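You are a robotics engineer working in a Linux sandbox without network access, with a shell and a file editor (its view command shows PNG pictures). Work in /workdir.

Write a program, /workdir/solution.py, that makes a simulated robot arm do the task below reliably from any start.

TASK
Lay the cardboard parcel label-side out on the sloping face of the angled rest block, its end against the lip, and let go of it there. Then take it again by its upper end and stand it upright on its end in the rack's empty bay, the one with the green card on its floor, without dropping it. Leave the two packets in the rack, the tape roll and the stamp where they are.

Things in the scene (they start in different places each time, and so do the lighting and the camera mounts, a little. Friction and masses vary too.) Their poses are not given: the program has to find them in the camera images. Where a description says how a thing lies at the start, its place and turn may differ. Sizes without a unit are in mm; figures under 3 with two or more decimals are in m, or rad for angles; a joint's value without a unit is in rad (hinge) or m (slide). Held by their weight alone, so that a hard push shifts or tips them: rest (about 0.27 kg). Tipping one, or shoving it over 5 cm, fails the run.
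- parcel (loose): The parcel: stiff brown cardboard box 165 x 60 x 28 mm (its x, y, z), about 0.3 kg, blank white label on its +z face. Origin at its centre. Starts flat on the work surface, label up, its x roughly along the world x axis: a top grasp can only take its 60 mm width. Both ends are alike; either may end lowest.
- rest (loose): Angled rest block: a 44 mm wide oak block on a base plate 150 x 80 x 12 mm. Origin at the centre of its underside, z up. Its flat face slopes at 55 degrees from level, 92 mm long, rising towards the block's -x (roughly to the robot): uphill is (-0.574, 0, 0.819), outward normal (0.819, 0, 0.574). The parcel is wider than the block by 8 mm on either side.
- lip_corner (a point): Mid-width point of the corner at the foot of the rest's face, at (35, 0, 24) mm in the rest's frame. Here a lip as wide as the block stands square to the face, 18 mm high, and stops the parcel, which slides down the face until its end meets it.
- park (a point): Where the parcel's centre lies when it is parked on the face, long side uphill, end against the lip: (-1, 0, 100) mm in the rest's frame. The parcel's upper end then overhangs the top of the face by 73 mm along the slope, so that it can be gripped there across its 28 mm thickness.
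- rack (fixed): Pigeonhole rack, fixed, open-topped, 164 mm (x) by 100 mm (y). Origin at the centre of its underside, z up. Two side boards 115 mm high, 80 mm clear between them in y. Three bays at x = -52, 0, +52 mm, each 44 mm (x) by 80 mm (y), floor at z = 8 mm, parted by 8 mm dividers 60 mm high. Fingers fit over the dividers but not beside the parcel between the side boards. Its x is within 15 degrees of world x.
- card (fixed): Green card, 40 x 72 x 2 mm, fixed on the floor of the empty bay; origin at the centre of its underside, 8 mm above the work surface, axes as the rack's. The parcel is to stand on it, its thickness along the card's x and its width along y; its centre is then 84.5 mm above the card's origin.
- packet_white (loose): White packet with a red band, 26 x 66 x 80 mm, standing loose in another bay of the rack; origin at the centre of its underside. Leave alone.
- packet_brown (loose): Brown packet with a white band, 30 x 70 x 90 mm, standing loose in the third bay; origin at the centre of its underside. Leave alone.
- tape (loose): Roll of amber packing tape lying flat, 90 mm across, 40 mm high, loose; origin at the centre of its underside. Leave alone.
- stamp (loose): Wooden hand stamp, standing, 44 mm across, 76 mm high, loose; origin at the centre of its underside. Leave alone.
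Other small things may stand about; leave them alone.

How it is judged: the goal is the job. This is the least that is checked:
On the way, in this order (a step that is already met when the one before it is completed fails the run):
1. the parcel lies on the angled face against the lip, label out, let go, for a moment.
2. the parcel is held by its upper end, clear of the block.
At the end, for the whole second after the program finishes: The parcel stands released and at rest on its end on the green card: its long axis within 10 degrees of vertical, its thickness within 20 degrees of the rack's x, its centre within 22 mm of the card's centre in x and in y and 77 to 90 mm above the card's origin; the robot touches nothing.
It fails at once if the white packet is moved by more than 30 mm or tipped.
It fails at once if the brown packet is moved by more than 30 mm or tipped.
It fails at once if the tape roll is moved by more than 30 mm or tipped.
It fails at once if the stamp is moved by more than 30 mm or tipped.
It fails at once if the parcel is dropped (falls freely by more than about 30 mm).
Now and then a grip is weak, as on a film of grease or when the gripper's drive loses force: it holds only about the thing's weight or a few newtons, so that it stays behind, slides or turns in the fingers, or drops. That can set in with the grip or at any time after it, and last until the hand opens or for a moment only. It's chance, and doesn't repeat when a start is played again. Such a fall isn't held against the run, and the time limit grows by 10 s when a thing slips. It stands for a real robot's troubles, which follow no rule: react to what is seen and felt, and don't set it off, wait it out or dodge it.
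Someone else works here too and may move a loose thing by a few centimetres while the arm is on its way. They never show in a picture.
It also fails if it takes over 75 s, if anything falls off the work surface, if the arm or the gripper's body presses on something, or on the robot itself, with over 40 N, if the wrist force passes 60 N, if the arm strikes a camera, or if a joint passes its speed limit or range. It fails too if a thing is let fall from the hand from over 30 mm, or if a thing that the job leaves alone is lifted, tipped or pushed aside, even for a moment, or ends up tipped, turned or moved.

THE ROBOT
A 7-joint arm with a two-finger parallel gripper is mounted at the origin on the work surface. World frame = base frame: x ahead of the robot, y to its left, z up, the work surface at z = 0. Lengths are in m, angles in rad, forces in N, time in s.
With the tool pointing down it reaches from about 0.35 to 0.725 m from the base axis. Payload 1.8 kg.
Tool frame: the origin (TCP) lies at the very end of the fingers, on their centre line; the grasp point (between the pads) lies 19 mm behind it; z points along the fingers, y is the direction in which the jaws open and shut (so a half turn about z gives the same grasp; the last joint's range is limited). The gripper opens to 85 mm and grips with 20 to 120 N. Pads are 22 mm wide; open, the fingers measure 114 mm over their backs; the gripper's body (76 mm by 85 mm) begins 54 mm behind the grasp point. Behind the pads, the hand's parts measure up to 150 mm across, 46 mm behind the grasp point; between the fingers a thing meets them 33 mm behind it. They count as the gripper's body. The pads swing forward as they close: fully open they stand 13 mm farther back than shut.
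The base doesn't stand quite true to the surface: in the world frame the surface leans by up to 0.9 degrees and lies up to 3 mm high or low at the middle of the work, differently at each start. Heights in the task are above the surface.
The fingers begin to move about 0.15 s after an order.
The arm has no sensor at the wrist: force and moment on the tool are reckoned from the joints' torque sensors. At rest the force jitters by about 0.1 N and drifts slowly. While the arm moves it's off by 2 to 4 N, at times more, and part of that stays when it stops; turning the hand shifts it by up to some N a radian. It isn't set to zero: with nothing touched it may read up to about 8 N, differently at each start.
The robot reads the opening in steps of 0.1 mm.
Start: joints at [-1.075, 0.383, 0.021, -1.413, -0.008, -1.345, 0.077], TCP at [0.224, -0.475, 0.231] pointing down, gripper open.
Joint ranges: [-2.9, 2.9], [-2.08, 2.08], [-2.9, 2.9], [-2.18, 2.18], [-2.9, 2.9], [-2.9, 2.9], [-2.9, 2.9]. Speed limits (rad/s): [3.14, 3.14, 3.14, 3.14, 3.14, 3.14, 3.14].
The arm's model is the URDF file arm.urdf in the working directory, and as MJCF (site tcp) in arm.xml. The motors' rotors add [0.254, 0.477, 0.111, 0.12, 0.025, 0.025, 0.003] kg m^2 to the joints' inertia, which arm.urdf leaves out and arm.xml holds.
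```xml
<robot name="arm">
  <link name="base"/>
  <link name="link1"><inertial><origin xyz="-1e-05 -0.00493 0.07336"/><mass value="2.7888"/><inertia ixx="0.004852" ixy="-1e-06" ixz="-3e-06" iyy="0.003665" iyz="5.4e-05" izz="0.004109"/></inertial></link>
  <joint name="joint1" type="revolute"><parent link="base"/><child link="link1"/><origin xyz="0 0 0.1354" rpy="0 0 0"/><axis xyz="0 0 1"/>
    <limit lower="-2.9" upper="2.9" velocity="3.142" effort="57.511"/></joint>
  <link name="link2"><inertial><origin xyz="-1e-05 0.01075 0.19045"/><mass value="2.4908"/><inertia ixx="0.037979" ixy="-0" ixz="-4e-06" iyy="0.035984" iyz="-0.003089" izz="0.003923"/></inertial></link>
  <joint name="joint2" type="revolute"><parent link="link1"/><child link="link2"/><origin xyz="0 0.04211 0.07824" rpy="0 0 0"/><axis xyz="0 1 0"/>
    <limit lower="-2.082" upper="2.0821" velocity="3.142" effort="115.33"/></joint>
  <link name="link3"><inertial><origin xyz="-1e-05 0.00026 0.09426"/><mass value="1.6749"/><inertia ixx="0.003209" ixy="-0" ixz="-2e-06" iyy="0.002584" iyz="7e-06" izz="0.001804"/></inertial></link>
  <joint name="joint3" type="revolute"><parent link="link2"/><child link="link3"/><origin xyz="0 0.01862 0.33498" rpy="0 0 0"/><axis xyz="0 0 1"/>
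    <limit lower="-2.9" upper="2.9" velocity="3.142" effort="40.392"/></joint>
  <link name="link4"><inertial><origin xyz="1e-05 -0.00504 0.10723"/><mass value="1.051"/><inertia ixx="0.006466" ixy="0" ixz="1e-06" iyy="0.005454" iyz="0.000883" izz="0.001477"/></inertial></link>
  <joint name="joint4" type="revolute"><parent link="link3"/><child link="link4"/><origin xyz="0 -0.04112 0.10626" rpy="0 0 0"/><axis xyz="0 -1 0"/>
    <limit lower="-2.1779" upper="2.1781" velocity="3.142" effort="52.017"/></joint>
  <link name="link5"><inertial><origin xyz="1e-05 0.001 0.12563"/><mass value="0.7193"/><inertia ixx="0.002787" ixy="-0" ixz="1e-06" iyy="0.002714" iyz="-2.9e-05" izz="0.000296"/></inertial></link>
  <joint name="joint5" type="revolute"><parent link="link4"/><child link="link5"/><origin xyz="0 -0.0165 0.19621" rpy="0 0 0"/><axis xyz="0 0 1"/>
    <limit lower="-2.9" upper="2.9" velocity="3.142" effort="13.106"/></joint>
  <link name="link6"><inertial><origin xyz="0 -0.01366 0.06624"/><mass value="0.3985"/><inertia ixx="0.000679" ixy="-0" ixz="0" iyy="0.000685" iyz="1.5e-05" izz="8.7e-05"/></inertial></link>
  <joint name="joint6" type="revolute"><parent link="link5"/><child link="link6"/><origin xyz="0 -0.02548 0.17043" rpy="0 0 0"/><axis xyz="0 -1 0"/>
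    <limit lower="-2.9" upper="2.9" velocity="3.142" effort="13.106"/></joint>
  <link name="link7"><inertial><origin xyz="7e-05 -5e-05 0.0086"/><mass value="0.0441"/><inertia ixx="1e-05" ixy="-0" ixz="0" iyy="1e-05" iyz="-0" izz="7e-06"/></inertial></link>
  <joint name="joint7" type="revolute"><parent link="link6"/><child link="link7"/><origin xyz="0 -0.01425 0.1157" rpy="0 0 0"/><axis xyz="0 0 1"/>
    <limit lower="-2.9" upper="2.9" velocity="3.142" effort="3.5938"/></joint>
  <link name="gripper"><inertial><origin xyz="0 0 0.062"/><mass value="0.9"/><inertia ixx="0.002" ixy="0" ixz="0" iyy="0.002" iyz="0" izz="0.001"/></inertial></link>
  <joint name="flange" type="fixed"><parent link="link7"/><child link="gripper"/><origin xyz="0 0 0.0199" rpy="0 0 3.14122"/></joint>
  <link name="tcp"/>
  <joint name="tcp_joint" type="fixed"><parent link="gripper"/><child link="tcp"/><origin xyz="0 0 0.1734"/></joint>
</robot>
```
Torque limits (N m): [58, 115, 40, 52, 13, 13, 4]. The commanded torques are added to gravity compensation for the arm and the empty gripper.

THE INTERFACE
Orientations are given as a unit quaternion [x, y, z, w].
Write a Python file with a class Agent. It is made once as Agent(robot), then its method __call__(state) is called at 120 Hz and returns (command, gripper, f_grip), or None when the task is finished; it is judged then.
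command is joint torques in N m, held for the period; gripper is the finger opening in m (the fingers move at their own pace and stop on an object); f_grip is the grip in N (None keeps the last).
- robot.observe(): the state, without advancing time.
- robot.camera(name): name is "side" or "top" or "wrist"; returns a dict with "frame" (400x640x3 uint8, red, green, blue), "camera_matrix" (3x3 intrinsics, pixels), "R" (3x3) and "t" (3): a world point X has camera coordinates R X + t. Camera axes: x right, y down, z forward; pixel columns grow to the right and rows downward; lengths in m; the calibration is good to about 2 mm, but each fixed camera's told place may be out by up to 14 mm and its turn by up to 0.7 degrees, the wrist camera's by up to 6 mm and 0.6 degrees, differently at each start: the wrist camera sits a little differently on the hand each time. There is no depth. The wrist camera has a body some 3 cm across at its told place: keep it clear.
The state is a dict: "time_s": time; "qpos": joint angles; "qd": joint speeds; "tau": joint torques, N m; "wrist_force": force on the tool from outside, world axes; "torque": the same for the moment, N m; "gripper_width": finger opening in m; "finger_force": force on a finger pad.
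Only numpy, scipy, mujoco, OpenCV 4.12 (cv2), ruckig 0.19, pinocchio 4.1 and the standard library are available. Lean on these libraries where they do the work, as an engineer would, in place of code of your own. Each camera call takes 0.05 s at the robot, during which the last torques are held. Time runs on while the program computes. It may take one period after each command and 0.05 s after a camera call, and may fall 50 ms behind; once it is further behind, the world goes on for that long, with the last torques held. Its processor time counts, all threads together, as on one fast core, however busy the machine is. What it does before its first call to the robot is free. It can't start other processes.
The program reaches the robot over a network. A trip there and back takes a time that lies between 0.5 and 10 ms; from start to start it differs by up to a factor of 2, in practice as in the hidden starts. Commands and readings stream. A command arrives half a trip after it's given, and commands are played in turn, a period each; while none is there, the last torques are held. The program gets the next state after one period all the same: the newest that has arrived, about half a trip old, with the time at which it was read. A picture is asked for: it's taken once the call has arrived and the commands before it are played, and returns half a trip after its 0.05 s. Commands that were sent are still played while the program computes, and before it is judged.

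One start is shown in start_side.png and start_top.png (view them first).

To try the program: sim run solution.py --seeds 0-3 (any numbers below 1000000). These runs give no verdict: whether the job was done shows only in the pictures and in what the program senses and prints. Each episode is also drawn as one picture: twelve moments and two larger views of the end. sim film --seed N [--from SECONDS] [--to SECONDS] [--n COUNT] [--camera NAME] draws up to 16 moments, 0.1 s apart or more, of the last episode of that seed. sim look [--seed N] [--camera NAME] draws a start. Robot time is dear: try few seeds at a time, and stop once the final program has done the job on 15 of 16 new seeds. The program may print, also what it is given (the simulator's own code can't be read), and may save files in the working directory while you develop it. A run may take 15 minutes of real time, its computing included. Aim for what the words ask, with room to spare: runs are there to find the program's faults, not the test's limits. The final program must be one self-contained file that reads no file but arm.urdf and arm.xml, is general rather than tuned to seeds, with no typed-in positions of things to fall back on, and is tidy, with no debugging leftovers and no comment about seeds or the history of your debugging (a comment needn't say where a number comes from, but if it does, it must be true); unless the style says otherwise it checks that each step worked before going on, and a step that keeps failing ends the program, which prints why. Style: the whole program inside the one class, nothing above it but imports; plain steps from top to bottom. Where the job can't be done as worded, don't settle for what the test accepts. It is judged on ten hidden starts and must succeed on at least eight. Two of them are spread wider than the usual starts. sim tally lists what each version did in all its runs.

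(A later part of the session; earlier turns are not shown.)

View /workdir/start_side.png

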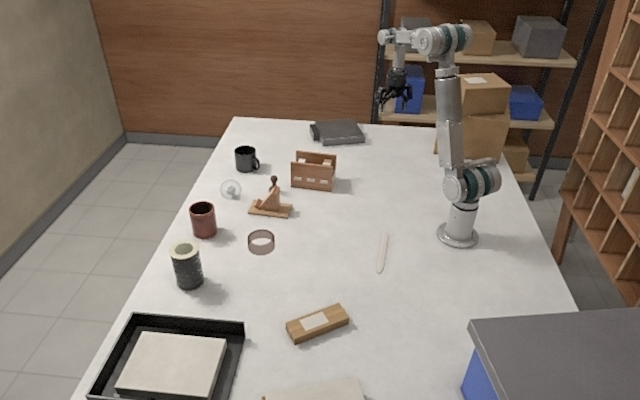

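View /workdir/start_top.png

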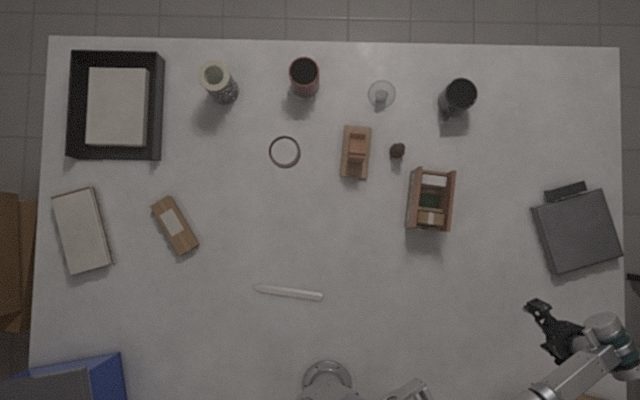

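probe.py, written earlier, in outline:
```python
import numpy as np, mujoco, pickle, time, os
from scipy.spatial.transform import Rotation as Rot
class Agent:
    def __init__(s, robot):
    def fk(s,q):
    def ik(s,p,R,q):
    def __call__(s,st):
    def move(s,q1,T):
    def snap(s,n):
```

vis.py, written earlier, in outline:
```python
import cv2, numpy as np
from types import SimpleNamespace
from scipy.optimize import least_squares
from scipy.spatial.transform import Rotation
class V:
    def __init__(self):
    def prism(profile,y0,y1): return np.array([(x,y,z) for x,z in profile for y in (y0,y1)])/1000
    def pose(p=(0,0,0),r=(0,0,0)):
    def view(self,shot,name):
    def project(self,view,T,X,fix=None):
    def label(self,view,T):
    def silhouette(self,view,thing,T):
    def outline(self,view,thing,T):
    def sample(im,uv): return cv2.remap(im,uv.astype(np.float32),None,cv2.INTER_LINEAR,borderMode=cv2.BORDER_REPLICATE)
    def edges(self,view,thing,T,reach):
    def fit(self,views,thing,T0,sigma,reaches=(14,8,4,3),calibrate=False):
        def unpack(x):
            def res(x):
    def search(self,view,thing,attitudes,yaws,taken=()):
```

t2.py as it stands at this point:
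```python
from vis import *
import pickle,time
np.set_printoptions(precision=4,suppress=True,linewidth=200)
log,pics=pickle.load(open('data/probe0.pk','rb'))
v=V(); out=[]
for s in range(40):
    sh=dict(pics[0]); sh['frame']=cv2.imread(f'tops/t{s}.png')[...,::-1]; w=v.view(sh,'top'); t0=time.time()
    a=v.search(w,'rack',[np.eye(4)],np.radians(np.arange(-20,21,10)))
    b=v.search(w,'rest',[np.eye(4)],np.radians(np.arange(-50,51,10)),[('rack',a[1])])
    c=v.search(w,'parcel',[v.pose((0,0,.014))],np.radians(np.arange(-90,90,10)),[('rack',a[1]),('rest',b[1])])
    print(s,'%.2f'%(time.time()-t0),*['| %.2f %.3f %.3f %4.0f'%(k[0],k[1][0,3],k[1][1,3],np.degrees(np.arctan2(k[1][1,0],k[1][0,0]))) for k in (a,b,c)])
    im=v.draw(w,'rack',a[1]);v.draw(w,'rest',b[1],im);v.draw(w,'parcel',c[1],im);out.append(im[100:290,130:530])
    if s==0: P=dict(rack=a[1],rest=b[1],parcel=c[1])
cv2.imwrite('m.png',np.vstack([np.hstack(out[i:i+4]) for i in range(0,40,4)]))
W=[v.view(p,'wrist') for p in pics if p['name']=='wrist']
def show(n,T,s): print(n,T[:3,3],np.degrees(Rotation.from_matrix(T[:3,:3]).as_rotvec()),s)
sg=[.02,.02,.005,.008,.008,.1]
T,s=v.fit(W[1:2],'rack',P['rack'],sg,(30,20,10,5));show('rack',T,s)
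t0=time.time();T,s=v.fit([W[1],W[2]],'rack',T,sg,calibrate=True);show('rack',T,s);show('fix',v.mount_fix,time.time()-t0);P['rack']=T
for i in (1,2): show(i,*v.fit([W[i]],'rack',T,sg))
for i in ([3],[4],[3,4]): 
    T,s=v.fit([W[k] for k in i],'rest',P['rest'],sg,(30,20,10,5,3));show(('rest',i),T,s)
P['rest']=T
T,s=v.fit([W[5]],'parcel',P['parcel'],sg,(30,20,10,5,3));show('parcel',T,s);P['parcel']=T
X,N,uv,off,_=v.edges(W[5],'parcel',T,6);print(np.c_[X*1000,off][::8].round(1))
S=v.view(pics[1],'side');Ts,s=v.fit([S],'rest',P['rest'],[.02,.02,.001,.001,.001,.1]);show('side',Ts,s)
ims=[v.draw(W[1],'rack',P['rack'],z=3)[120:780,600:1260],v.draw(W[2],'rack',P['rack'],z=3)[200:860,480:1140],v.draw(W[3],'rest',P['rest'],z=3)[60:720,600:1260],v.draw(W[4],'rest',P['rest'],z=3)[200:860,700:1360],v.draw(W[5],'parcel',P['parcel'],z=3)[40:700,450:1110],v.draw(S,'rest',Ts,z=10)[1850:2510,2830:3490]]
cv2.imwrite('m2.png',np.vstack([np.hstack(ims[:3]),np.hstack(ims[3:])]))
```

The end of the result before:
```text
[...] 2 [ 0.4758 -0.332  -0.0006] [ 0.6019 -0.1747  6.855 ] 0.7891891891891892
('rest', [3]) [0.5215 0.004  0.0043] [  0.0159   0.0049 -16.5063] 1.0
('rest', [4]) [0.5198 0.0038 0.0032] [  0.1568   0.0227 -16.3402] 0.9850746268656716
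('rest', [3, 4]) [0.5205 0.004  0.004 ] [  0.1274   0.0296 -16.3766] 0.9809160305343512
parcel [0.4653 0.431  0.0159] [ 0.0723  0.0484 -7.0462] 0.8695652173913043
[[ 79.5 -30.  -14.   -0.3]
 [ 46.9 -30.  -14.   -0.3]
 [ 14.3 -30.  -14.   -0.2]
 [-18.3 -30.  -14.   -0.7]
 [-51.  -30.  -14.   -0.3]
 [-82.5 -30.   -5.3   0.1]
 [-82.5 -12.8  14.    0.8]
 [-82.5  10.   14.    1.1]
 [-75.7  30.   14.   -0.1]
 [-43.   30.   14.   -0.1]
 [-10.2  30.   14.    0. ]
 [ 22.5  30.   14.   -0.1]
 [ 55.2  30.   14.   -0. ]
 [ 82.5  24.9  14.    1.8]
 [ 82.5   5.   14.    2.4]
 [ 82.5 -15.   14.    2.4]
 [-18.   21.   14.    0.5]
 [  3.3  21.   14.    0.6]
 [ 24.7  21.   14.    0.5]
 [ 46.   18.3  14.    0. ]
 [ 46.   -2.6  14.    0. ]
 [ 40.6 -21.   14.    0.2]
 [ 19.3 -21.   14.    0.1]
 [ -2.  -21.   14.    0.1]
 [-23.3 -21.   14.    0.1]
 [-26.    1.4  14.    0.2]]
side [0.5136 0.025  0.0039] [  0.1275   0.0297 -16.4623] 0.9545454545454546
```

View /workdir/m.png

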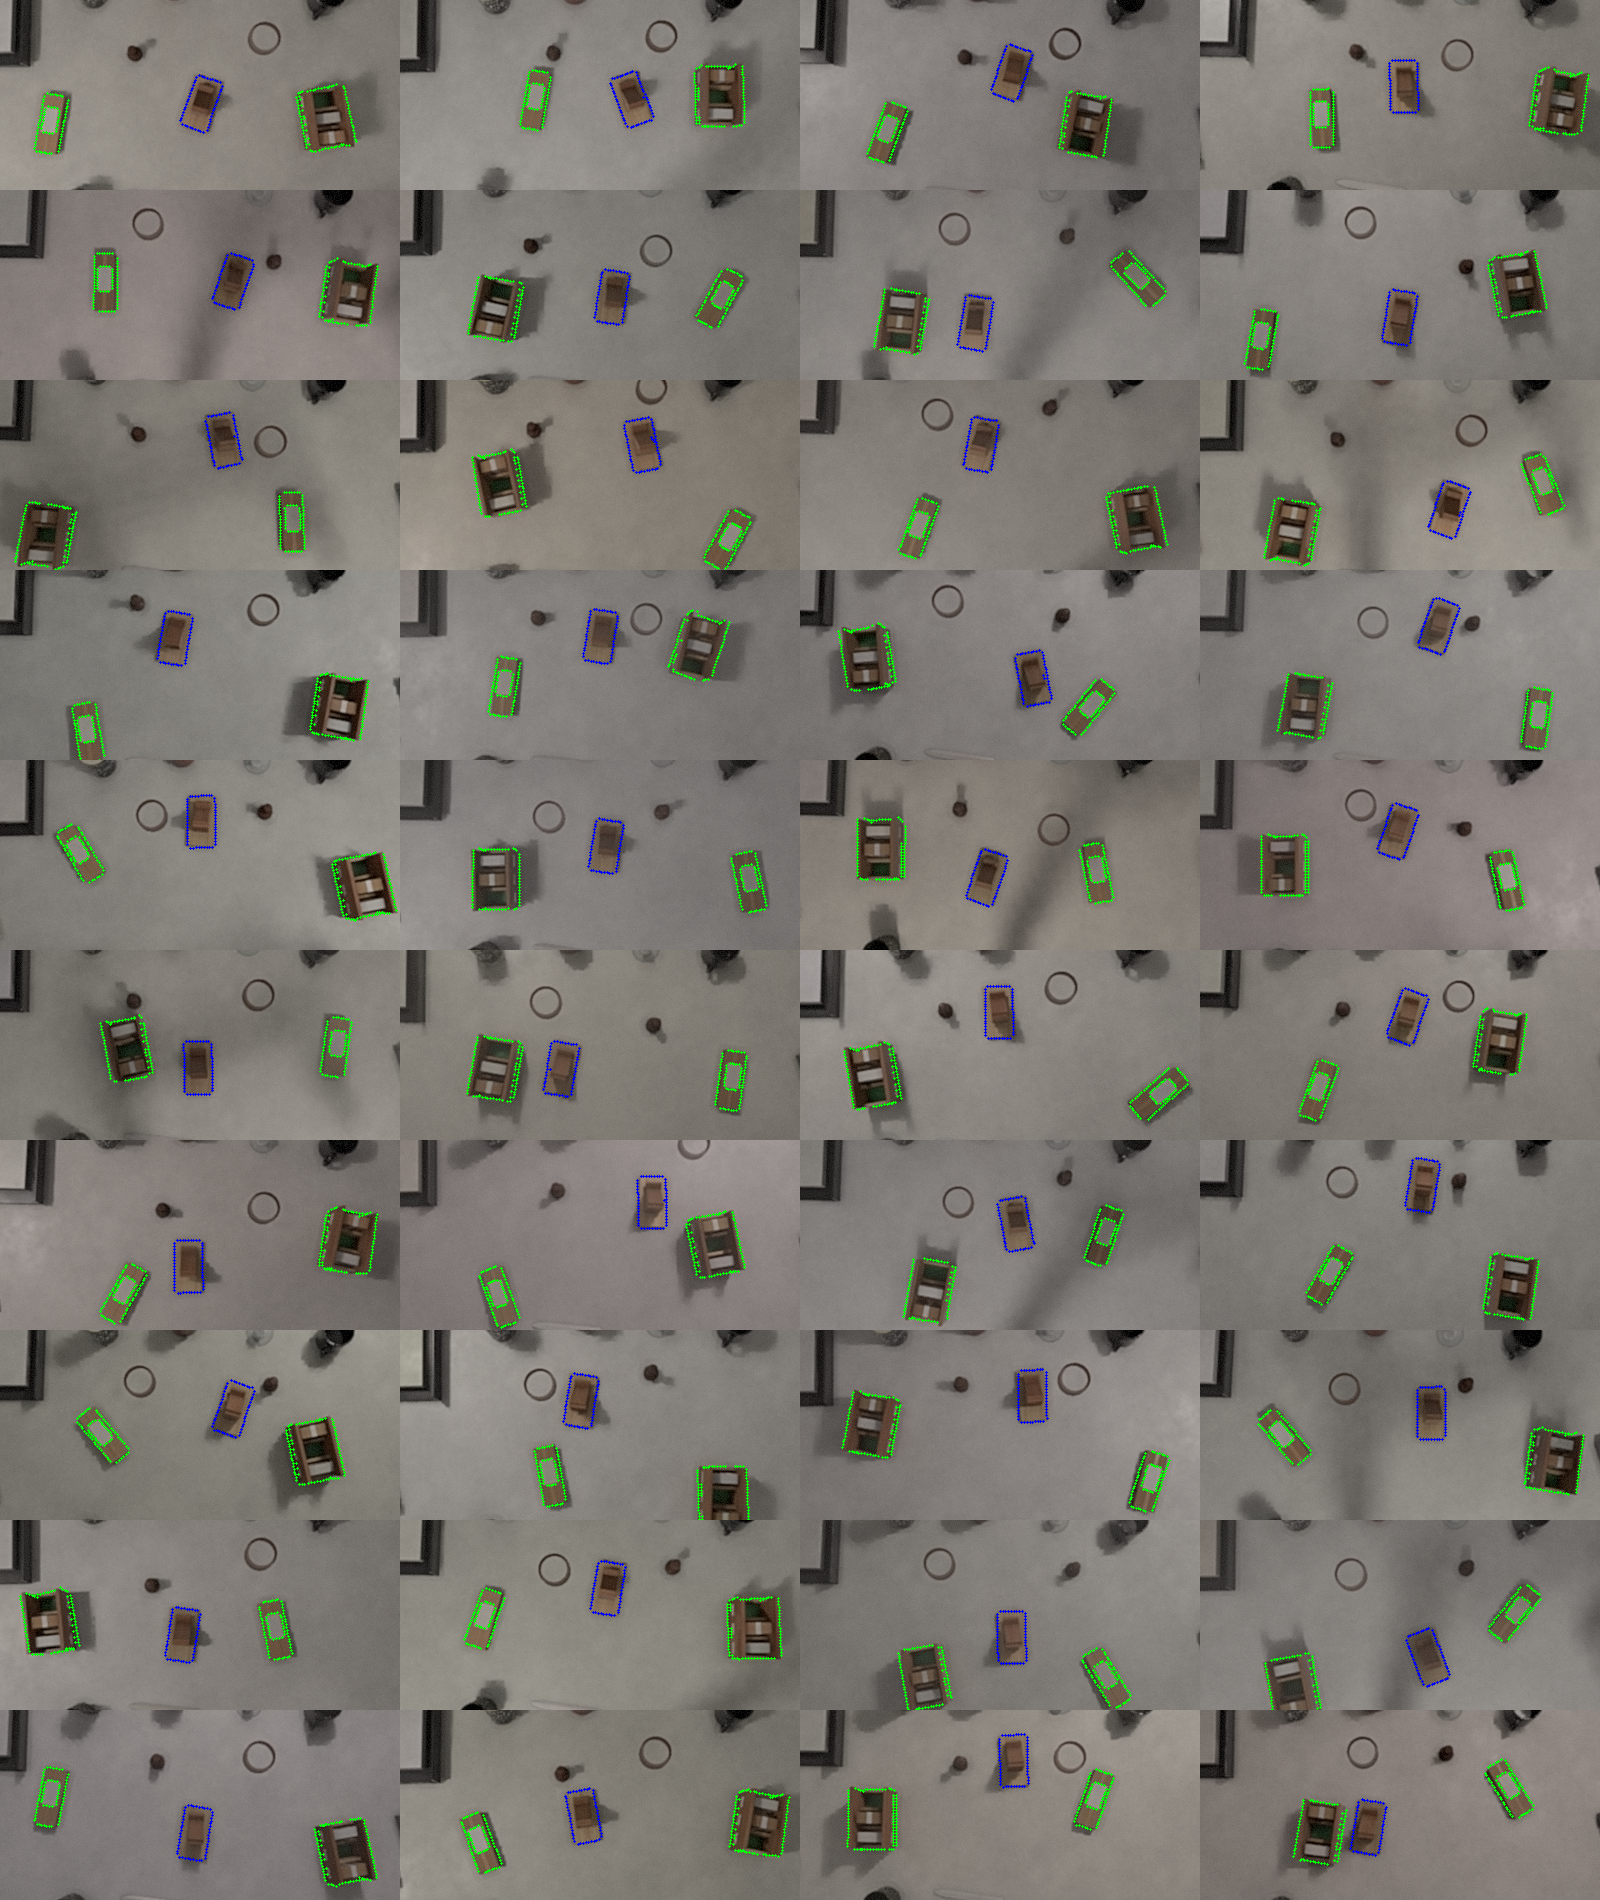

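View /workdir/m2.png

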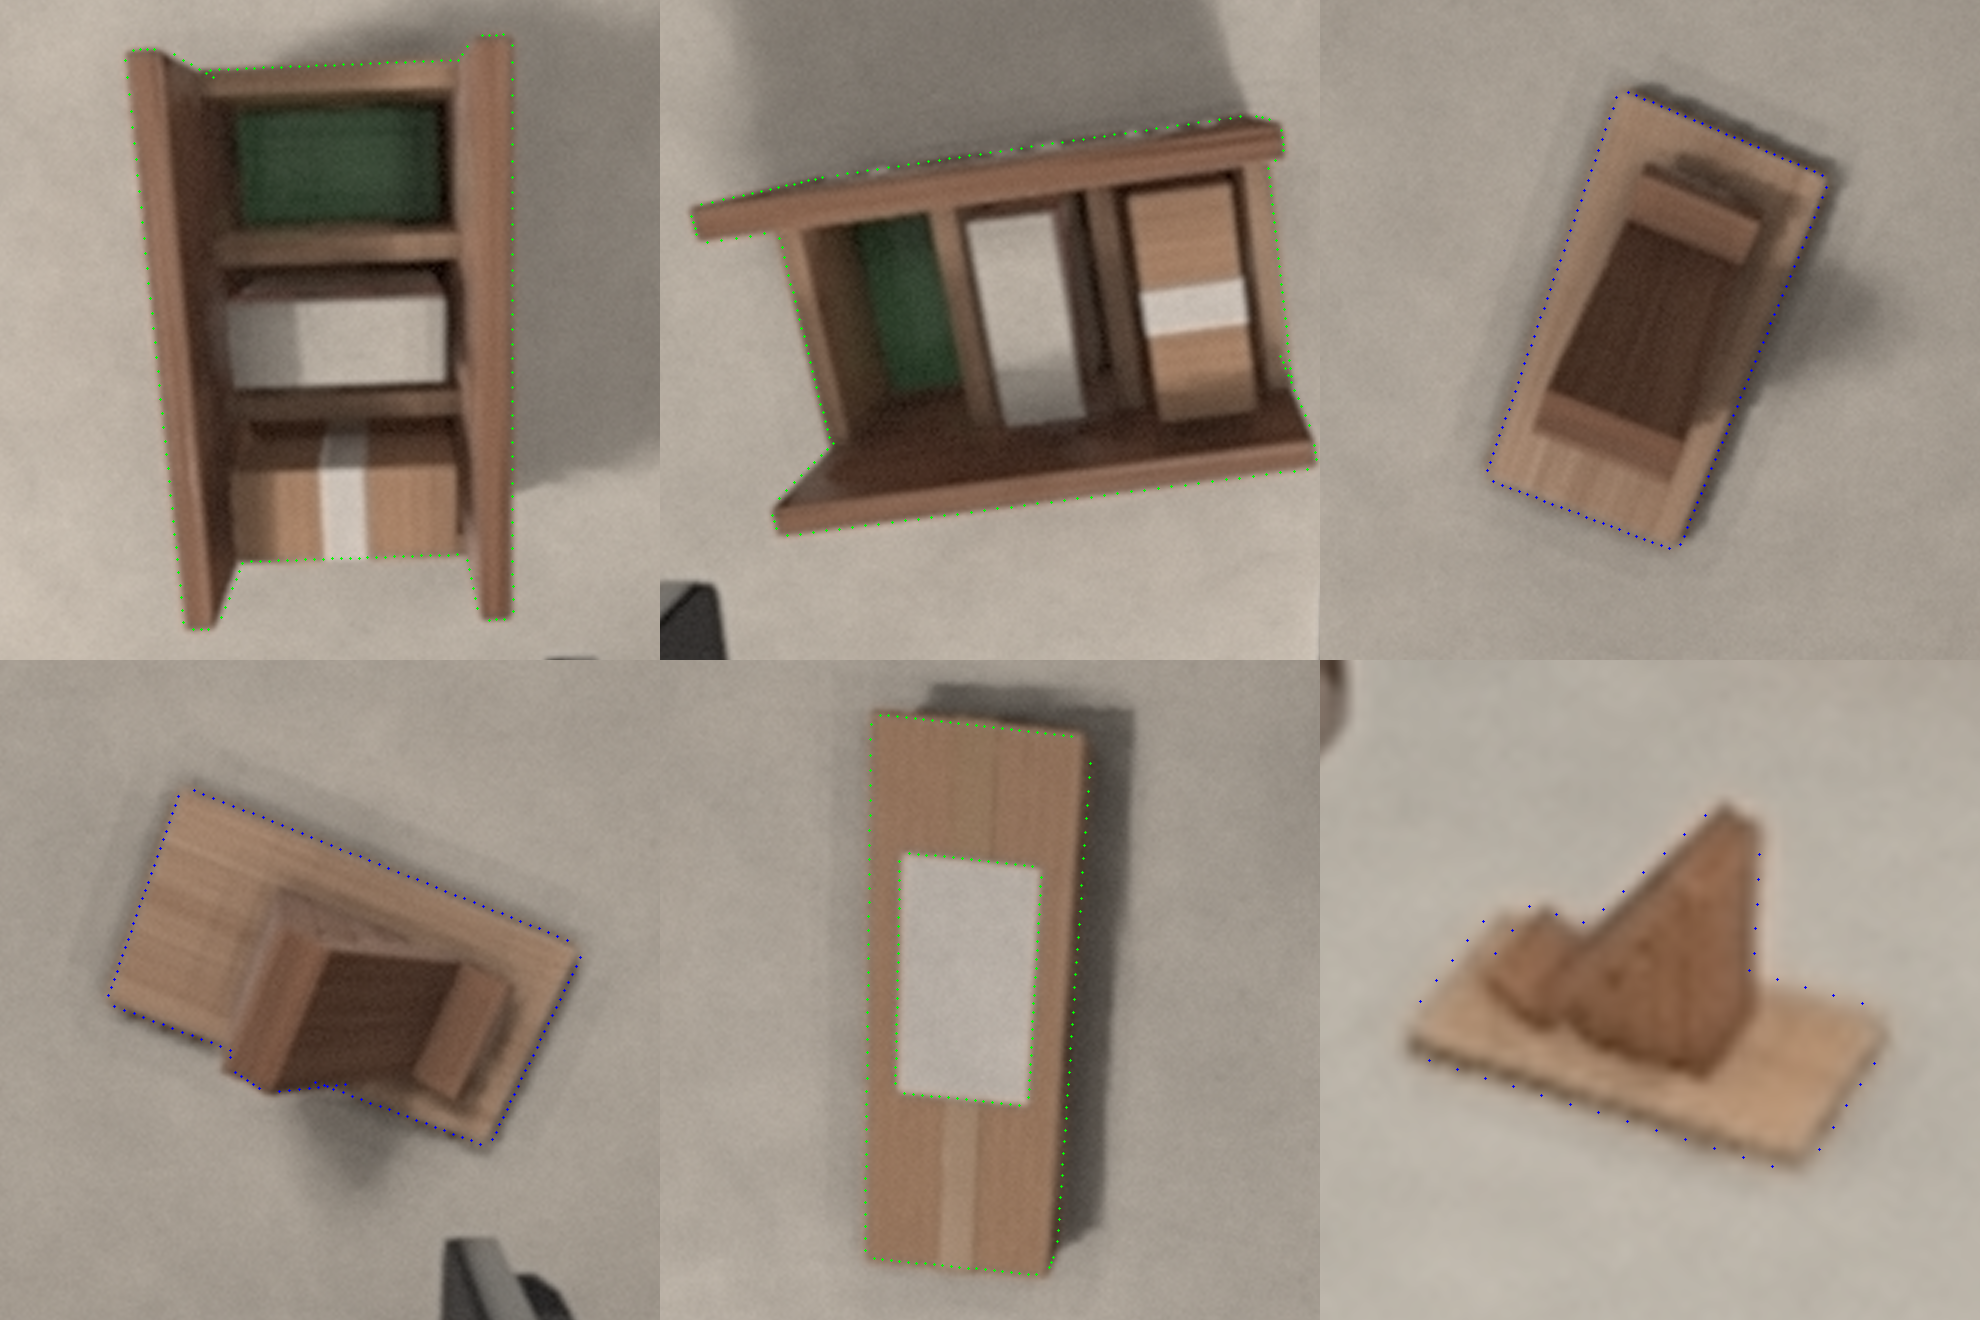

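```bash
cd /workdir; cat > t3.py <<'E'
from probe import *
from vis import V
np.set_printoptions(precision=2,suppress=True,linewidth=200)
s=Agent(None);P=V.pose;rad=np.radians
DOWN=P(r=(np.pi,0,0))
def ik(T):
    q=np.array([np.arctan2(T[1,3],T[0,3]),.4,0,-1.6,0,-1.1,0]);q=s.ik(T[:3,3],T[:3,:3],q);q=s.ik(T[:3,3],T[:3,:3],q);p,R=s.fk(q);return q,np.linalg.norm(p-T[:3,3])
for x in (.42,.45,.48,.52,.56):
  for yaw in (0,20):
    park=P((x,0,0),(0,0,rad(yaw)))@P((-.001,0,.1),(0,rad(55),0))
    for phi in (0,-20,20,-35,35,-50,50):
        T=park@P((-.066,0,0),(0,0,rad(phi)))@P(r=(0,np.pi/2,0))@P((0,0,.019),(0,0,np.pi/2))
        q,e=ik(T);q2,_=ik(T@P((0,0,-.06)));print(x,yaw,phi,q,'%.3f'%e,q2[3].round(2))
for x in (.62,.66,.70,.73):
    for a in (20,25,30,35,40):
        T=P((x,0,0.0))@P((-.001,0,.1),(0,rad(55),0))@P((0,0,.025),(0,-rad(a),0))@DOWN@P((0,0,.019));print('place',x,a,*ik(T))
for x in (.40,.45,.5,.55):
    for a in (15,20,25,30,35,40):
        T=P((x,0,.02),(0,-rad(a),0))@DOWN@P((0,0,.019));print('pick',x,a,*ik(T))
E
python3 t3.py
cat > t4.py <<'E'
exec(open('t2.py').read().split('v=V()')[0])
v=V();W=[v.view(p,'wrist') for p in pics if p['name']=='wrist']
v.mount_fix=v.pose((.0009,.003,.0011),(-.007,0,0))
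lab=v.label; v.label=lambda *a:None
T,s=v.fit([W[5]],'parcel',v.pose((.4653,.431,.016),(0,0,-.123)),[.02,.02,.01,.01,.01,.1]);print(T[:3,3],s)
v.label=lab
X,N,uv,off,_=v.edges(W[5],'parcel',T,6);print(np.c_[X*1000,off][::6].round(1))
E
python3 t4.py
```

```text
0.42 0 0 [ 0.14 -0.1  -0.   -2.53 -0.61 -0.14 -0.85] 0.000 -2.47
0.42 0 -20 [ 0.45  0.01 -0.   -2.52 -1.27 -0.6   0.08] 0.000 -2.47
0.42 0 20 [-0.35  0.01 -0.   -2.32  1.05 -0.62 -2.86] 0.000 -2.3
0.42 0 -35 [ 0.64  0.18 -0.   -2.43 -1.18 -0.93  0.21] 0.000 -2.37
0.42 0 35 [-0.55  0.18 -0.   -2.24  1.11 -0.96 -3.1 ] 0.000 -2.19
0.42 0 -50 [ 0.72  0.38 -0.   -2.32 -1.08 -1.18  0.28] 0.000 -2.24
0.42 0 50 [-0.64  0.38 -0.   -2.13  1.09 -1.23 -3.22] 0.000 -2.07
0.42 20 0 [-0.2  -0.05 -0.   -2.34  0.79 -0.43 -2.77] 0.000 -2.32
0.42 20 -20 [ 0.06 -0.09 -0.   -2.61 -1.85 -0.18  0.05] 0.000 -2.58
0.42 20 20 [-0.47  0.15 -0.   -2.17  0.92 -0.91 -3.11] 0.000 -2.11
0.42 20 -35 [ 0.42  0.03 -0.   -2.62 -1.68 -0.65  0.21] 0.000 -2.6
0.42 20 35 [-0.55  0.33  0.   -2.03  0.89 -1.19 -3.19] 0.000 -1.95
0.42 20 -50 [ 0.65  0.24 -0.   -2.57 -1.51 -1.    0.36] 0.000 -2.54
0.42 20 50 [-0.57  0.51  0.   -1.89  0.87 -1.44 -3.23] 0.000 -1.79
0.45 0 0 [ 0.12 -0.03 -0.   -2.46 -0.59 -0.13 -0.88] 0.000 -2.41
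0.45 0 -20 [ 0.4   0.07 -0.   -2.46 -1.29 -0.58  0.06] 0.000 -2.42
0.45 0 20 [-0.31  0.07 -0.   -2.26  1.05 -0.6  -2.83] 0.000 -2.24
0.45 0 -35 [ 0.58  0.23 -0.   -2.37 -1.21 -0.91  0.17] 0.000 -2.32
0.45 0 35 [-0.5   0.23  0.   -2.17  1.12 -0.94 -3.06] 0.000 -2.14
0.45 0 -50 [ 0.67  0.42 -0.   -2.25 -1.12 -1.18  0.24] 0.000 -2.19
0.45 0 50 [-0.59  0.42  0.   -2.06  1.11 -1.22 -3.18] 0.000 -2.01
0.45 20 0 [-0.17  0.02 -0.   -2.27  0.78 -0.42 -2.75] 0.000 -2.26
0.45 20 -20 [ 0.04 -0.02 -0.   -2.55 -1.91 -0.17  0.09] 0.000 -2.53
0.45 20 20 [-0.43  0.2   0.   -2.1   0.92 -0.9  -3.08] 0.000 -2.06
0.45 20 -35 [ 0.36  0.09 -0.   -2.56 -1.72 -0.63  0.2 ] 0.000 -2.55
0.45 20 35 [-0.51  0.37  0.   -1.96  0.91 -1.19 -3.15] 0.000 -1.89
0.45 20 -50 [ 0.58  0.28 -0.   -2.51 -1.56 -0.98  0.33] 0.000 -2.49
0.45 20 50 [-0.54  0.55  0.   -1.81  0.89 -1.45 -3.19] 0.000 -1.71
0.48 0 0 [ 0.11  0.04 -0.   -2.39 -0.54 -0.13 -0.94] 0.000 -2.35
0.48 0 -20 [ 0.36  0.13 -0.   -2.39 -1.3  -0.56  0.03] 0.000 -2.36
0.48 0 20 [-0.28  0.13  0.   -2.19  1.04 -0.58 -2.79] 0.000 -2.18
0.48 0 -35 [ 0.53  0.27 -0.   -2.3  -1.23 -0.89  0.14] 0.000 -2.26
0.48 0 35 [-0.46  0.27  0.   -2.1   1.13 -0.93 -3.02] 0.000 -2.08
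0.48 0 -50 [ 0.62  0.45 -0.   -2.19 -1.14 -1.17  0.2 ] 0.000 -2.13
0.48 0 50 [-0.55  0.45  0.   -1.99  1.12 -1.22 -3.13] 0.000 -1.94
0.48 20 0 [-0.15  0.08  0.   -2.21  0.77 -0.41 -2.72] 0.000 -2.2
0.48 20 -20 [ 0.04  0.05 -0.   -2.48 -1.91 -0.17  0.09] 0.000 -2.47
0.48 20 20 [-0.39  0.25  0.   -2.03  0.92 -0.89 -3.04] 0.000 -1.99
0.48 20 -35 [ 0.32  0.14 -0.   -2.49 -1.75 -0.6   0.18] 0.000 -2.49
0.48 20 35 [-0.48  0.42  0.   -1.89  0.91 -1.19 -3.11] 0.000 -1.82
0.48 20 -50 [ 0.52  0.32 -0.   -2.44 -1.59 -0.96  0.29] 0.000 -2.44
0.48 20 50 [-0.51  0.59  0.   -1.73  0.9  -1.46 -3.14] 0.000 -1.64
0.52 0 0 [ 0.1   0.12  0.   -2.28 -0.43 -0.14 -1.05] 0.000 -2.26
0.52 0 -20 [ 0.32  0.2  -0.   -2.29 -1.29 -0.54 -0.03] 0.000 -2.28
0.52 0 20 [-0.24  0.2   0.   -2.1   1.02 -0.57 -2.74] 0.000 -2.1
0.52 0 -35 [ 0.48  0.34 -0.   -2.21 -1.24 -0.87  0.08] 0.000 -2.18
0.52 0 35 [-0.41  0.34  0.   -2.01  1.13 -0.91 -2.97] 0.000 -1.99
0.52 0 -50 [ 0.56  0.5  -0.   -2.09 -1.17 -1.16  0.14] 0.000 -2.04
0.52 0 50 [-0.5   0.5   0.   -1.89  1.14 -1.21 -3.07] 0.000 -1.85
0.52 20 0 [-0.13  0.16  0.   -2.11  0.73 -0.41 -2.66] 0.000 -2.12
0.52 20 -20 [ 0.04  0.13 -0.   -2.38 -1.85 -0.17  0.03] 0.000 -2.39
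0.52 20 20 [-0.35  0.32  0.   -1.93  0.91 -0.89 -2.98] 0.000 -1.9
0.52 20 -35 [ 0.28  0.21 -0.   -2.4  -1.75 -0.58  0.15] 0.000 -2.41
0.52 20 35 [-0.44  0.48  0.   -1.78  0.92 -1.19 -3.05] 0.000 -1.72
0.52 20 -50 [ 0.46  0.37 -0.   -2.35 -1.62 -0.93  0.24] 0.000 -2.36
0.52 20 50 [-0.47  0.65  0.   -1.62  0.92 -1.47 -3.08] 0.000 -1.53
0.56 0 0 [ 0.1   0.2   0.   -2.17 -0.34 -0.17 -1.16] 0.000 -2.17
0.56 0 -20 [ 0.29  0.27 -0.   -2.19 -1.25 -0.53 -0.09] 0.000 -2.18
0.56 0 20 [-0.22  0.27  0.   -2.    0.99 -0.57 -2.67] 0.000 -2.01
0.56 0 -35 [ 0.43  0.4  -0.   -2.11 -1.24 -0.86  0.02] 0.000 -2.09
0.56 0 35 [-0.37  0.4   0.   -1.91  1.12 -0.9  -2.91] 0.000 -1.9
0.56 0 -50 [ 0.52  0.56 -0.   -1.99 -1.18 -1.16  0.08] 0.000 -1.94
0.56 0 50 [-0.46  0.56  0.   -1.79  1.14 -1.2  -3.01] 0.000 -1.76
0.56 20 0 [-0.12  0.24  0.   -2.01  0.69 -0.42 -2.6 ] 0.000 -2.03
0.56 20 -20 [ 0.05  0.21 -0.   -2.29 -1.72 -0.17 -0.1 ] 0.000 -2.3
0.56 20 20 [-0.32  0.39  0.   -1.83  0.89 -0.89 -2.92] 0.000 -1.81
0.56 20 -35 [ 0.25  0.28 -0.   -2.3  -1.73 -0.56  0.09] 0.000 -2.32
0.56 20 35 [-0.4   0.54  0.   -1.67  0.92 -1.2  -2.99] 0.000 -1.62
0.56 20 -50 [ 0.42  0.42 -0.   -2.25 -1.63 -0.91  0.18] 0.000 -2.27
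0.56 20 50 [-0.44  0.7   0.   -1.5   0.93 -1.49 -3.02] 0.000 -1.41
place 0.62 20 [ 0.06  1.41  0.89  0.18 -0.92 -2.5  -0.02] 0.02907039636568254
place 0.62 25 [ 0.05  1.24  0.   -0.31  0.03 -2.12  0.06] 3.072611763024892e-12
place 0.62 30 [ 0.05  1.11  0.   -0.54  0.02 -1.92  0.05] 1.0272245768110083e-12
place 0.62 35 [ 0.05  1.02  0.   -0.71  0.02 -1.76  0.05] 7.342549445177094e-13
place 0.62 40 [ 0.05  0.94  0.   -0.85  0.01 -1.61  0.05] 6.876095890328983e-13
place 0.66 20 [ 0.01  1.31  1.27 -0.   -1.25 -2.46  0.04] 0.05965352766152546
place 0.66 25 [ 0.03  1.33  0.82  0.   -0.78 -2.35  0.08] 0.03546696494533503
place 0.66 30 [-0.04  1.27  0.79 -0.17 -0.7  -2.21  0.13] 0.011426935789627956
place 0.66 35 [ 0.05  1.2   0.   -0.33  0.02 -1.96  0.05] 3.5063838264986885e-12
place 0.66 40 [ 0.05  1.08  0.   -0.57  0.01 -1.75  0.05] 1.3633132483878553e-12
place 0.7 20 [-0.    1.26  1.44 -0.   -1.48 -2.45 -0.01] 0.10127424317596086
place 0.7 25 [ 0.    1.29  1.37 -0.   -1.38 -2.39  0.02] 0.08084253429728022
place 0.7 30 [ 0.01  1.3   1.19 -0.   -1.17 -2.31  0.05] 0.06057399522313527
place 0.7 35 [ 0.03  1.31  0.73 -0.   -0.7  -2.19  0.07] 0.032829599857976344
place 0.7 40 [ 0.01  1.28  0.89 -0.04 -0.87 -2.1   0.04] 0.005201155498180581
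place 0.73 20 [-0.    1.23  1.47 -0.   -1.55 -2.44 -0.04] 0.1332541753355913
place 0.73 25 [-0.    1.26  1.44  0.   -1.48 -2.39 -0.01] 0.11095725765935602
place 0.73 30 [ 0.    1.28  1.39 -0.   -1.39 -2.32  0.01] 0.09052031797030434
place 0.73 35 [ 0.01  1.29  1.25  0.   -1.23 -2.24  0.04] 0.0703034477491303
place 0.73 40 [ 0.02  1.3   0.88  0.   -0.85 -2.13  0.06] 0.04337481160375909
pick 0.4 15 [ 0.12  0.36 -0.01 -2.32 -0.14 -0.2   0.24] 3.9593301444999085e-08
pick 0.4 20 [ 0.2   0.37 -0.09 -2.38 -0.15 -0.05  0.27] 8.667607351325017e-07
pick 0.4 25 [ 0.22  0.37 -0.1  -2.41  0.25  0.07 -0.12] 1.339624752505376e-06
pick 0.4 30 [ 0.14  0.37 -0.01 -2.48  0.29  0.24 -0.16] 7.036967893926497e-08
pick 0.4 35 [ 0.15  0.4  -0.   -2.56  0.21  0.43 -0.07] 1.4343330528172672e-09
pick 0.4 40 [ 0.17  0.46 -0.   -2.62  0.18  0.64 -0.02] 1.1907417548331607e-10
pick 0.45 15 [ 0.1   0.43 -0.   -2.18 -0.09 -0.27  0.18] 9.316016314460759e-09
pick 0.45 20 [ 0.13  0.42 -0.04 -2.26 -0.17 -0.12  0.27] 2.578385744327618e-07
pick 0.45 25 [ 0.2   0.43 -0.11 -2.29  0.05  0.02  0.06] 1.0280670598659355e-06
pick 0.45 30 [ 0.14  0.43 -0.03 -2.34  0.29  0.16 -0.18] 3.3634817009098663e-07
pick 0.45 35 [ 0.13  0.44 -0.   -2.42  0.22  0.34 -0.1 ] 1.028887361903856e-08
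pick 0.45 40 [ 0.14  0.48 -0.   -2.49  0.18  0.53 -0.05] 3.920667164177778e-10
pick 0.5 15 [ 0.09  0.5  -0.   -2.03 -0.06 -0.34  0.14] 2.463093138797864e-09
pick 0.5 20 [ 0.1   0.49 -0.01 -2.11 -0.13 -0.19  0.22] 6.694028100625328e-08
pick 0.5 25 [ 0.16  0.49 -0.08 -2.17 -0.09 -0.04  0.19] 5.654160984003461e-07
pick 0.5 30 [ 0.16  0.49 -0.08 -2.21  0.19  0.08 -0.09] 6.209709195657042e-07
pick 0.5 35 [ 0.11  0.49 -0.01 -2.28  0.24  0.25 -0.14] 6.601768974200569e-08
pick 0.5 40 [ 0.12  0.52 -0.   -2.35  0.18  0.43 -0.07] 2.282403347646249e-09
pick 0.55 15 [ 0.08  0.58 -0.   -1.88 -0.05 -0.42  0.12] 6.140712468253213e-10
pick 0.55 20 [ 0.08  0.56 -0.   -1.96 -0.1  -0.27  0.17] 1.5418797824214815e-08
pick 0.55 25 [ 0.11  0.55 -0.04 -2.04 -0.14 -0.12  0.22] 2.0525475504002284e-07
pick 0.55 30 [ 0.16  0.56 -0.09 -2.08  0.04  0.02  0.06] 6.55436007241824e-07
pick 0.55 35 [ 0.12  0.55 -0.04 -2.14  0.23  0.16 -0.14] 2.324939900531768e-07
pick 0.55 40 [ 0.1   0.56 -0.   -2.21  0.19  0.33 -0.11] 1.5083441080237673e-08
[0.4661 0.4301 0.0197] 0.9682539682539683
[[ 79.5 -30.  -14.   -0.7]
 [ 55.1 -30.  -14.   -0.3]
 [ 30.6 -30.  -14.   -0.6]
 [  6.1 -30.  -14.   -0.5]
 [-18.4 -30.  -14.   -1.1]
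 [-42.8 -30.  -14.   -0.5]
 [-67.3 -30.  -14.   -0.9]
 [-82.5 -30.    5.4  -0. ]
 [-82.5 -12.8  14.    0.4]
 [-82.5   4.3  14.    1.8]
 [-82.5  21.4  14.    0.8]
 [-67.5  30.   14.   -0.5]
 [-43.   30.   14.   -0.4]
 [-18.4  30.   14.   -0.5]
 [  6.1  30.   14.   -0.4]
 [ 30.7  30.   14.   -0.3]
 [ 55.3  30.   14.   -0.6]
 [ 79.8  30.   14.   -0.4]
 [ 82.5  15.   14.    0.7]
 [ 82.5   0.   14.    1. ]
 [ 82.5 -15.   14.    0.5]
 [-23.3  21.   14.    0.8]
 [ -8.   21.   14.    0.6]
 [  7.4  21.   14.    1. ]
 [ 22.8  21.   14.    0.8]
 [ 38.2  21.   14.    0.7]
 [ 46.   11.   14.    1.4]
 [ 46.   -3.7  14.    1.4]
 [ 46.  -18.4  14.    1.3]
 [ 30.  -21.   14.    0.5]
 [ 14.  -21.   14.    0.3]
 [ -2.  -21.   14.    0.4]
 [-18.  -21.   14.    0.3]
 [-26.  -10.4  14.   -0.3]
 [-26.    5.2  14.   -0.2]]
```

```bash
cd /workdir; for s in $(seq 40 79); do f=$(sim look --seed $s --camera top | awk '{print $2}'); mv $f tops/t$s.png; done
cat > t5.py <<'E'
exec(open('t2.py').read().split('v=V()')[0])
v=V()
def g(f):
    x=np.log(cv2.cvtColor(f,cv2.COLOR_BGR2GRAY).astype(np.float32)+20);return x
ref=g(cv2.imread('tops/t0.png'));mask=np.ones((400,640),np.uint8);mask[110:340,160:510]=0;mask[280:,480:]=0;mask[:25]=0;mask[:,:25]=0
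R=[]
for s in range(80):
    f=cv2.imread(f'tops/t{s}.png');H=np.eye(3,dtype=np.float32)
    for sg in (12,5,2):
        hp=lambda x:cv2.GaussianBlur(x,None,sg)-cv2.GaussianBlur(x,None,sg*3)
        cc,H=cv2.findTransformECC(hp(ref),hp(g(f)),H,cv2.MOTION_HOMOGRAPHY,(3,50,1e-4),mask,1)
    sh=dict(pics[0]); sh['frame']=cv2.warpPerspective(f,H,(640,400),flags=cv2.INTER_LINEAR|cv2.WARP_INVERSE_MAP,borderMode=cv2.BORDER_REPLICATE)[...,::-1]; w=v.view(sh,'top')
    a=v.search(w,'rack',[np.eye(4)],np.radians(np.arange(-20,21,5)))
    b=v.search(w,'rest',[np.eye(4)],np.radians(np.arange(-50,51,5)),[('rack',a[1])])
    c=v.search(w,'parcel',[v.pose((0,0,.014))],np.radians(np.arange(-90,90,5)),[('rack',a[1]),('rest',b[1])])
    R.append([(k[1][0,3]-.01,k[1][1,3],np.arctan2(k[1][1,0],k[1][0,0])) for k in (a,b,c)])
    print(s,'%.2f'%cc,*['| %.2f r=%.3f %.3f %4.0f'%(k[0],np.hypot(*r[:2]),r[1],np.degrees(r[2])) for k,r in zip((a,b,c),R[-1])])
np.save('layouts.npy',R)
E
python3 t5.py
```

```text
0 1.00 | 0.89 r=0.577 -0.332    5 | 0.90 r=0.520 0.004  -20 | 0.85 r=0.638 0.433  -10
1 0.93 | 0.79 r=0.619 -0.317   -5 | 0.92 r=0.540 -0.079   15 | 0.86 r=0.576 0.202  -10
2 0.86 | 0.85 r=0.513 -0.228  -15 | 0.91 r=0.613 -0.025  -15 | 0.87 r=0.549 0.334  -20
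3 0.81 | 0.81 r=0.652 -0.403  -10 | 0.90 r=0.553 0.027    5 | 0.87 r=0.526 0.264    5
4 0.85 | 0.76 r=0.656 -0.385  -10 | 0.93 r=0.571 -0.064  -15 | 0.87 r=0.644 0.312    0
5 0.95 | 0.70 r=0.558 0.298  -15 | 0.91 r=0.499 -0.022  -10 | 0.87 r=0.594 -0.333  -35
6 0.88 | 0.80 r=0.528 0.280   -5 | 0.93 r=0.449 0.080   -5 | 0.83 r=0.689 -0.388   45
7 0.85 | 0.64 r=0.617 -0.283   10 | 0.93 r=0.455 0.036  -10 | 0.86 r=0.577 0.431   -5
8 0.79 | 0.79 r=0.560 0.425   -5 | 0.92 r=0.652 -0.057   10 | 0.86 r=0.487 -0.261    5
9 0.97 | 0.69 r=0.608 0.297   15 | 0.93 r=0.644 -0.114   10 | 0.87 r=0.490 -0.345  -30
10 0.93 | 0.87 r=0.549 -0.376   10 | 0.90 r=0.615 0.064  -15 | 0.84 r=0.436 0.240  -15
11 0.88 | 0.86 r=0.516 0.334  -10 | 0.92 r=0.460 -0.109  -15 | 0.84 r=0.638 -0.381   15
12 0.81 | 0.86 r=0.567 -0.374  -10 | 0.92 r=0.631 0.084  -10 | 0.85 r=0.486 0.333    5
13 0.88 | 0.73 r=0.634 -0.254  -15 | 0.93 r=0.625 0.017  -10 | 0.83 r=0.569 0.299   -5
14 0.86 | 0.71 r=0.656 0.377    5 | 0.91 r=0.495 -0.085   10 | 0.85 r=0.474 -0.245  -45
15 0.81 | 0.65 r=0.510 0.294   -5 | 0.89 r=0.658 -0.079  -15 | 0.81 r=0.528 -0.361   -5
16 0.82 | 0.85 r=0.614 -0.415   10 | 0.93 r=0.662 0.027   -5 | 0.85 r=0.693 0.386   30
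17 0.92 | 0.55 r=0.564 0.322    5 | 0.93 r=0.564 0.018   -5 | 0.86 r=0.607 -0.392   10
18 0.88 | 0.66 r=0.645 0.366    0 | 0.91 r=0.463 0.069  -15 | 0.84 r=0.535 -0.249   10
19 0.80 | 0.73 r=0.617 0.331    0 | 0.93 r=0.622 0.012  -15 | 0.86 r=0.566 -0.302   15
20 0.86 | 0.74 r=0.560 0.206   15 | 0.94 r=0.465 0.012    0 | 0.73 r=0.651 -0.393   -5
21 0.80 | 0.64 r=0.570 0.286  -15 | 0.91 r=0.502 0.111  -15 | 0.86 r=0.581 -0.376  -10
22 0.85 | 0.73 r=0.595 0.377   10 | 0.92 r=0.640 0.031    5 | 0.88 r=0.573 -0.410  -55
23 0.86 | 0.74 r=0.595 -0.259  -10 | 0.93 r=0.614 0.000  -15 | 0.85 r=0.470 0.259  -15
24 0.85 | 0.83 r=0.654 -0.374  -10 | 0.93 r=0.464 0.068    0 | 0.87 r=0.456 0.254  -25
25 0.76 | 0.72 r=0.574 -0.307   10 | 0.92 r=0.636 -0.142   -5 | 0.85 r=0.477 0.315   15
26 0.89 | 0.69 r=0.433 0.216  -10 | 0.92 r=0.572 -0.019    5 | 0.85 r=0.608 -0.278  -15
27 0.86 | 0.78 r=0.473 -0.278  -10 | 0.93 r=0.677 -0.031   -5 | 0.89 r=0.473 0.236  -30
28 0.85 | 0.87 r=0.560 -0.286   15 | 0.91 r=0.611 -0.063  -15 | 0.87 r=0.617 0.318   35
29 0.82 | 0.89 r=0.444 -0.287   -5 | 0.92 r=0.626 0.090  -10 | 0.84 r=0.445 0.181   10
30 0.82 | 0.87 r=0.675 0.370  -10 | 0.91 r=0.648 -0.082    0 | 0.85 r=0.552 -0.400  -20
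31 0.87 | 0.82 r=0.623 -0.429  -10 | 0.92 r=0.601 -0.086    0 | 0.85 r=0.620 0.341   40
32 0.92 | 0.74 r=0.671 0.427    5 | 0.92 r=0.475 0.064   -5 | 0.84 r=0.515 -0.201   10
33 0.93 | 0.88 r=0.624 -0.387    0 | 0.94 r=0.604 0.009  -10 | 0.87 r=0.625 0.363  -15
34 0.82 | 0.75 r=0.431 0.221   10 | 0.92 r=0.482 -0.016    5 | 0.85 r=0.470 -0.293   25
35 0.86 | 0.62 r=0.477 0.318   10 | 0.90 r=0.429 -0.053   15 | 0.82 r=0.620 -0.300  -40
36 0.87 | 0.83 r=0.572 -0.403   10 | 0.93 r=0.458 0.014   -5 | 0.83 r=0.703 0.426  -10
37 0.93 | 0.82 r=0.631 -0.399  -15 | 0.90 r=0.532 0.085    5 | 0.89 r=0.596 0.383   20
38 0.84 | 0.87 r=0.618 0.390    0 | 0.92 r=0.656 -0.004    5 | 0.88 r=0.592 -0.237  -20
39 0.83 | 0.79 r=0.523 0.235  -10 | 0.90 r=0.493 0.105  -10 | 0.85 r=0.662 -0.313   25
40 0.94 | 0.62 r=0.530 0.262   -5 | 0.92 r=0.611 -0.074  -15 | 0.88 r=0.540 -0.369  -45
41 0.86 | 0.82 r=0.673 0.375    0 | 0.92 r=0.533 -0.024   10 | 0.86 r=0.476 -0.258   45
42 0.84 | 0.79 r=0.593 -0.361   10 | 0.91 r=0.603 -0.016    5 | 0.85 r=0.477 0.338   25
43 0.94 | 0.85 r=0.518 -0.338  -10 | 0.91 r=0.456 -0.005   10 | 0.84 r=0.454 0.268   30
44 0.77 | 0.89 r=0.612 -0.402   -5 | 0.91 r=0.479 0.054   15 | 0.87 r=0.579 0.454   15
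45 0.92 | 0.78 r=0.519 0.260    5 | 0.91 r=0.669 -0.032   10 | 0.86 r=0.645 -0.339    5
46 0.87 | 0.74 r=0.554 -0.314   10 | 0.92 r=0.573 -0.112    5 | 0.88 r=0.440 0.243  -15
47 0.82 | 0.86 r=0.608 -0.429   10 | 0.91 r=0.659 0.121  -15 | 0.88 r=0.599 0.296   25
48 0.86 | 0.84 r=0.478 0.228    0 | 0.92 r=0.562 -0.046    5 | 0.87 r=0.616 -0.428  -35
49 0.83 | 0.81 r=0.593 -0.354   15 | 0.93 r=0.481 -0.025    5 | 0.82 r=0.602 0.384   20
50 0.86 | 0.78 r=0.484 -0.229    0 | 0.92 r=0.445 0.028   15 | 0.87 r=0.503 0.356  -10
51 0.96 | 0.74 r=0.664 0.310   10 | 0.91 r=0.635 0.112  -10 | 0.88 r=0.556 -0.407   10
52 0.84 | 0.85 r=0.614 -0.293  -15 | 0.91 r=0.476 -0.077  -20 | 0.82 r=0.613 0.362   -5
53 0.84 | 0.81 r=0.534 0.320    5 | 0.93 r=0.508 0.057   15 | 0.84 r=0.426 -0.219  -10
54 0.90 | 0.72 r=0.452 0.273  -10 | 0.90 r=0.568 -0.034    5 | 0.88 r=0.464 -0.279   30
55 0.94 | 0.73 r=0.523 0.225   15 | 0.92 r=0.660 0.080  -10 | 0.84 r=0.576 -0.371   15
56 0.93 | 0.70 r=0.455 -0.251   -5 | 0.89 r=0.590 -0.014    5 | 0.88 r=0.584 0.267    0
57 0.95 | 0.83 r=0.527 0.185    5 | 0.93 r=0.578 -0.039   -5 | 0.84 r=0.605 -0.394   15
58 0.89 | 0.63 r=0.561 0.293  -10 | 0.93 r=0.532 0.056  -10 | 0.85 r=0.583 -0.235  -25
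59 0.80 | 0.80 r=0.448 0.232   15 | 0.94 r=0.582 -0.004   -5 | 0.85 r=0.448 -0.293   30
60 0.81 | 0.68 r=0.457 -0.319   15 | 0.91 r=0.549 -0.118   15 | 0.88 r=0.559 0.220  -45
61 0.89 | 0.72 r=0.591 0.346   15 | 0.93 r=0.477 0.013    5 | 0.86 r=0.535 -0.403   -5
62 0.91 | 0.67 r=0.447 0.259   10 | 0.91 r=0.504 0.078  -10 | 0.89 r=0.629 -0.280  -20
63 0.81 | 0.86 r=0.579 -0.299   -5 | 0.92 r=0.544 0.146    0 | 0.84 r=0.539 0.402   15
64 0.96 | 0.83 r=0.525 0.371    5 | 0.90 r=0.660 -0.024   -5 | 0.86 r=0.499 -0.348   10
65 0.82 | 0.84 r=0.627 0.274  -15 | 0.93 r=0.595 0.009  -10 | 0.89 r=0.623 -0.431  -60
66 0.91 | 0.79 r=0.633 0.335    0 | 0.91 r=0.466 0.097    5 | 0.85 r=0.501 -0.239   25
67 0.95 | 0.83 r=0.457 -0.333   -5 | 0.91 r=0.576 0.086  -10 | 0.85 r=0.616 0.358  -25
68 0.81 | 0.69 r=0.577 -0.317    0 | 0.91 r=0.658 -0.033    5 | 0.89 r=0.587 0.337   15
69 0.84 | 0.84 r=0.464 -0.306    0 | 0.89 r=0.560 0.008   10 | 0.88 r=0.612 0.419   20
70 0.84 | 0.69 r=0.659 -0.344  -15 | 0.92 r=0.587 -0.077   15 | 0.85 r=0.638 0.269  -30
71 0.87 | 0.65 r=0.585 0.361  -10 | 0.87 r=0.619 0.018    5 | 0.66 r=0.532 -0.230   20
72 0.86 | 0.84 r=0.506 -0.282  -15 | 0.93 r=0.629 -0.143  -15 | 0.85 r=0.652 0.420  -20
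73 0.83 | 0.79 r=0.625 0.400  -10 | 0.91 r=0.462 -0.041   15 | 0.88 r=0.479 -0.318  -25
74 0.80 | 0.67 r=0.596 0.253    5 | 0.92 r=0.653 -0.064    5 | 0.85 r=0.553 -0.215   45
75 0.86 | 0.85 r=0.592 -0.354   15 | 0.92 r=0.521 -0.077    5 | 0.83 r=0.660 0.358   -5
76 0.84 | 0.84 r=0.581 0.371   15 | 0.90 r=0.474 0.043    5 | 0.88 r=0.432 -0.285  -45
77 0.93 | 0.82 r=0.665 -0.371  -15 | 0.92 r=0.462 -0.003   -5 | 0.88 r=0.594 0.299   10
78 0.88 | 0.85 r=0.560 -0.297   -5 | 0.92 r=0.596 -0.032   10 | 0.86 r=0.652 0.401  -30
79 0.86 | 0.69 r=0.577 -0.192   -5 | 0.85 r=0.590 0.058  -15 | 0.85 r=0.494 0.341   -5
```

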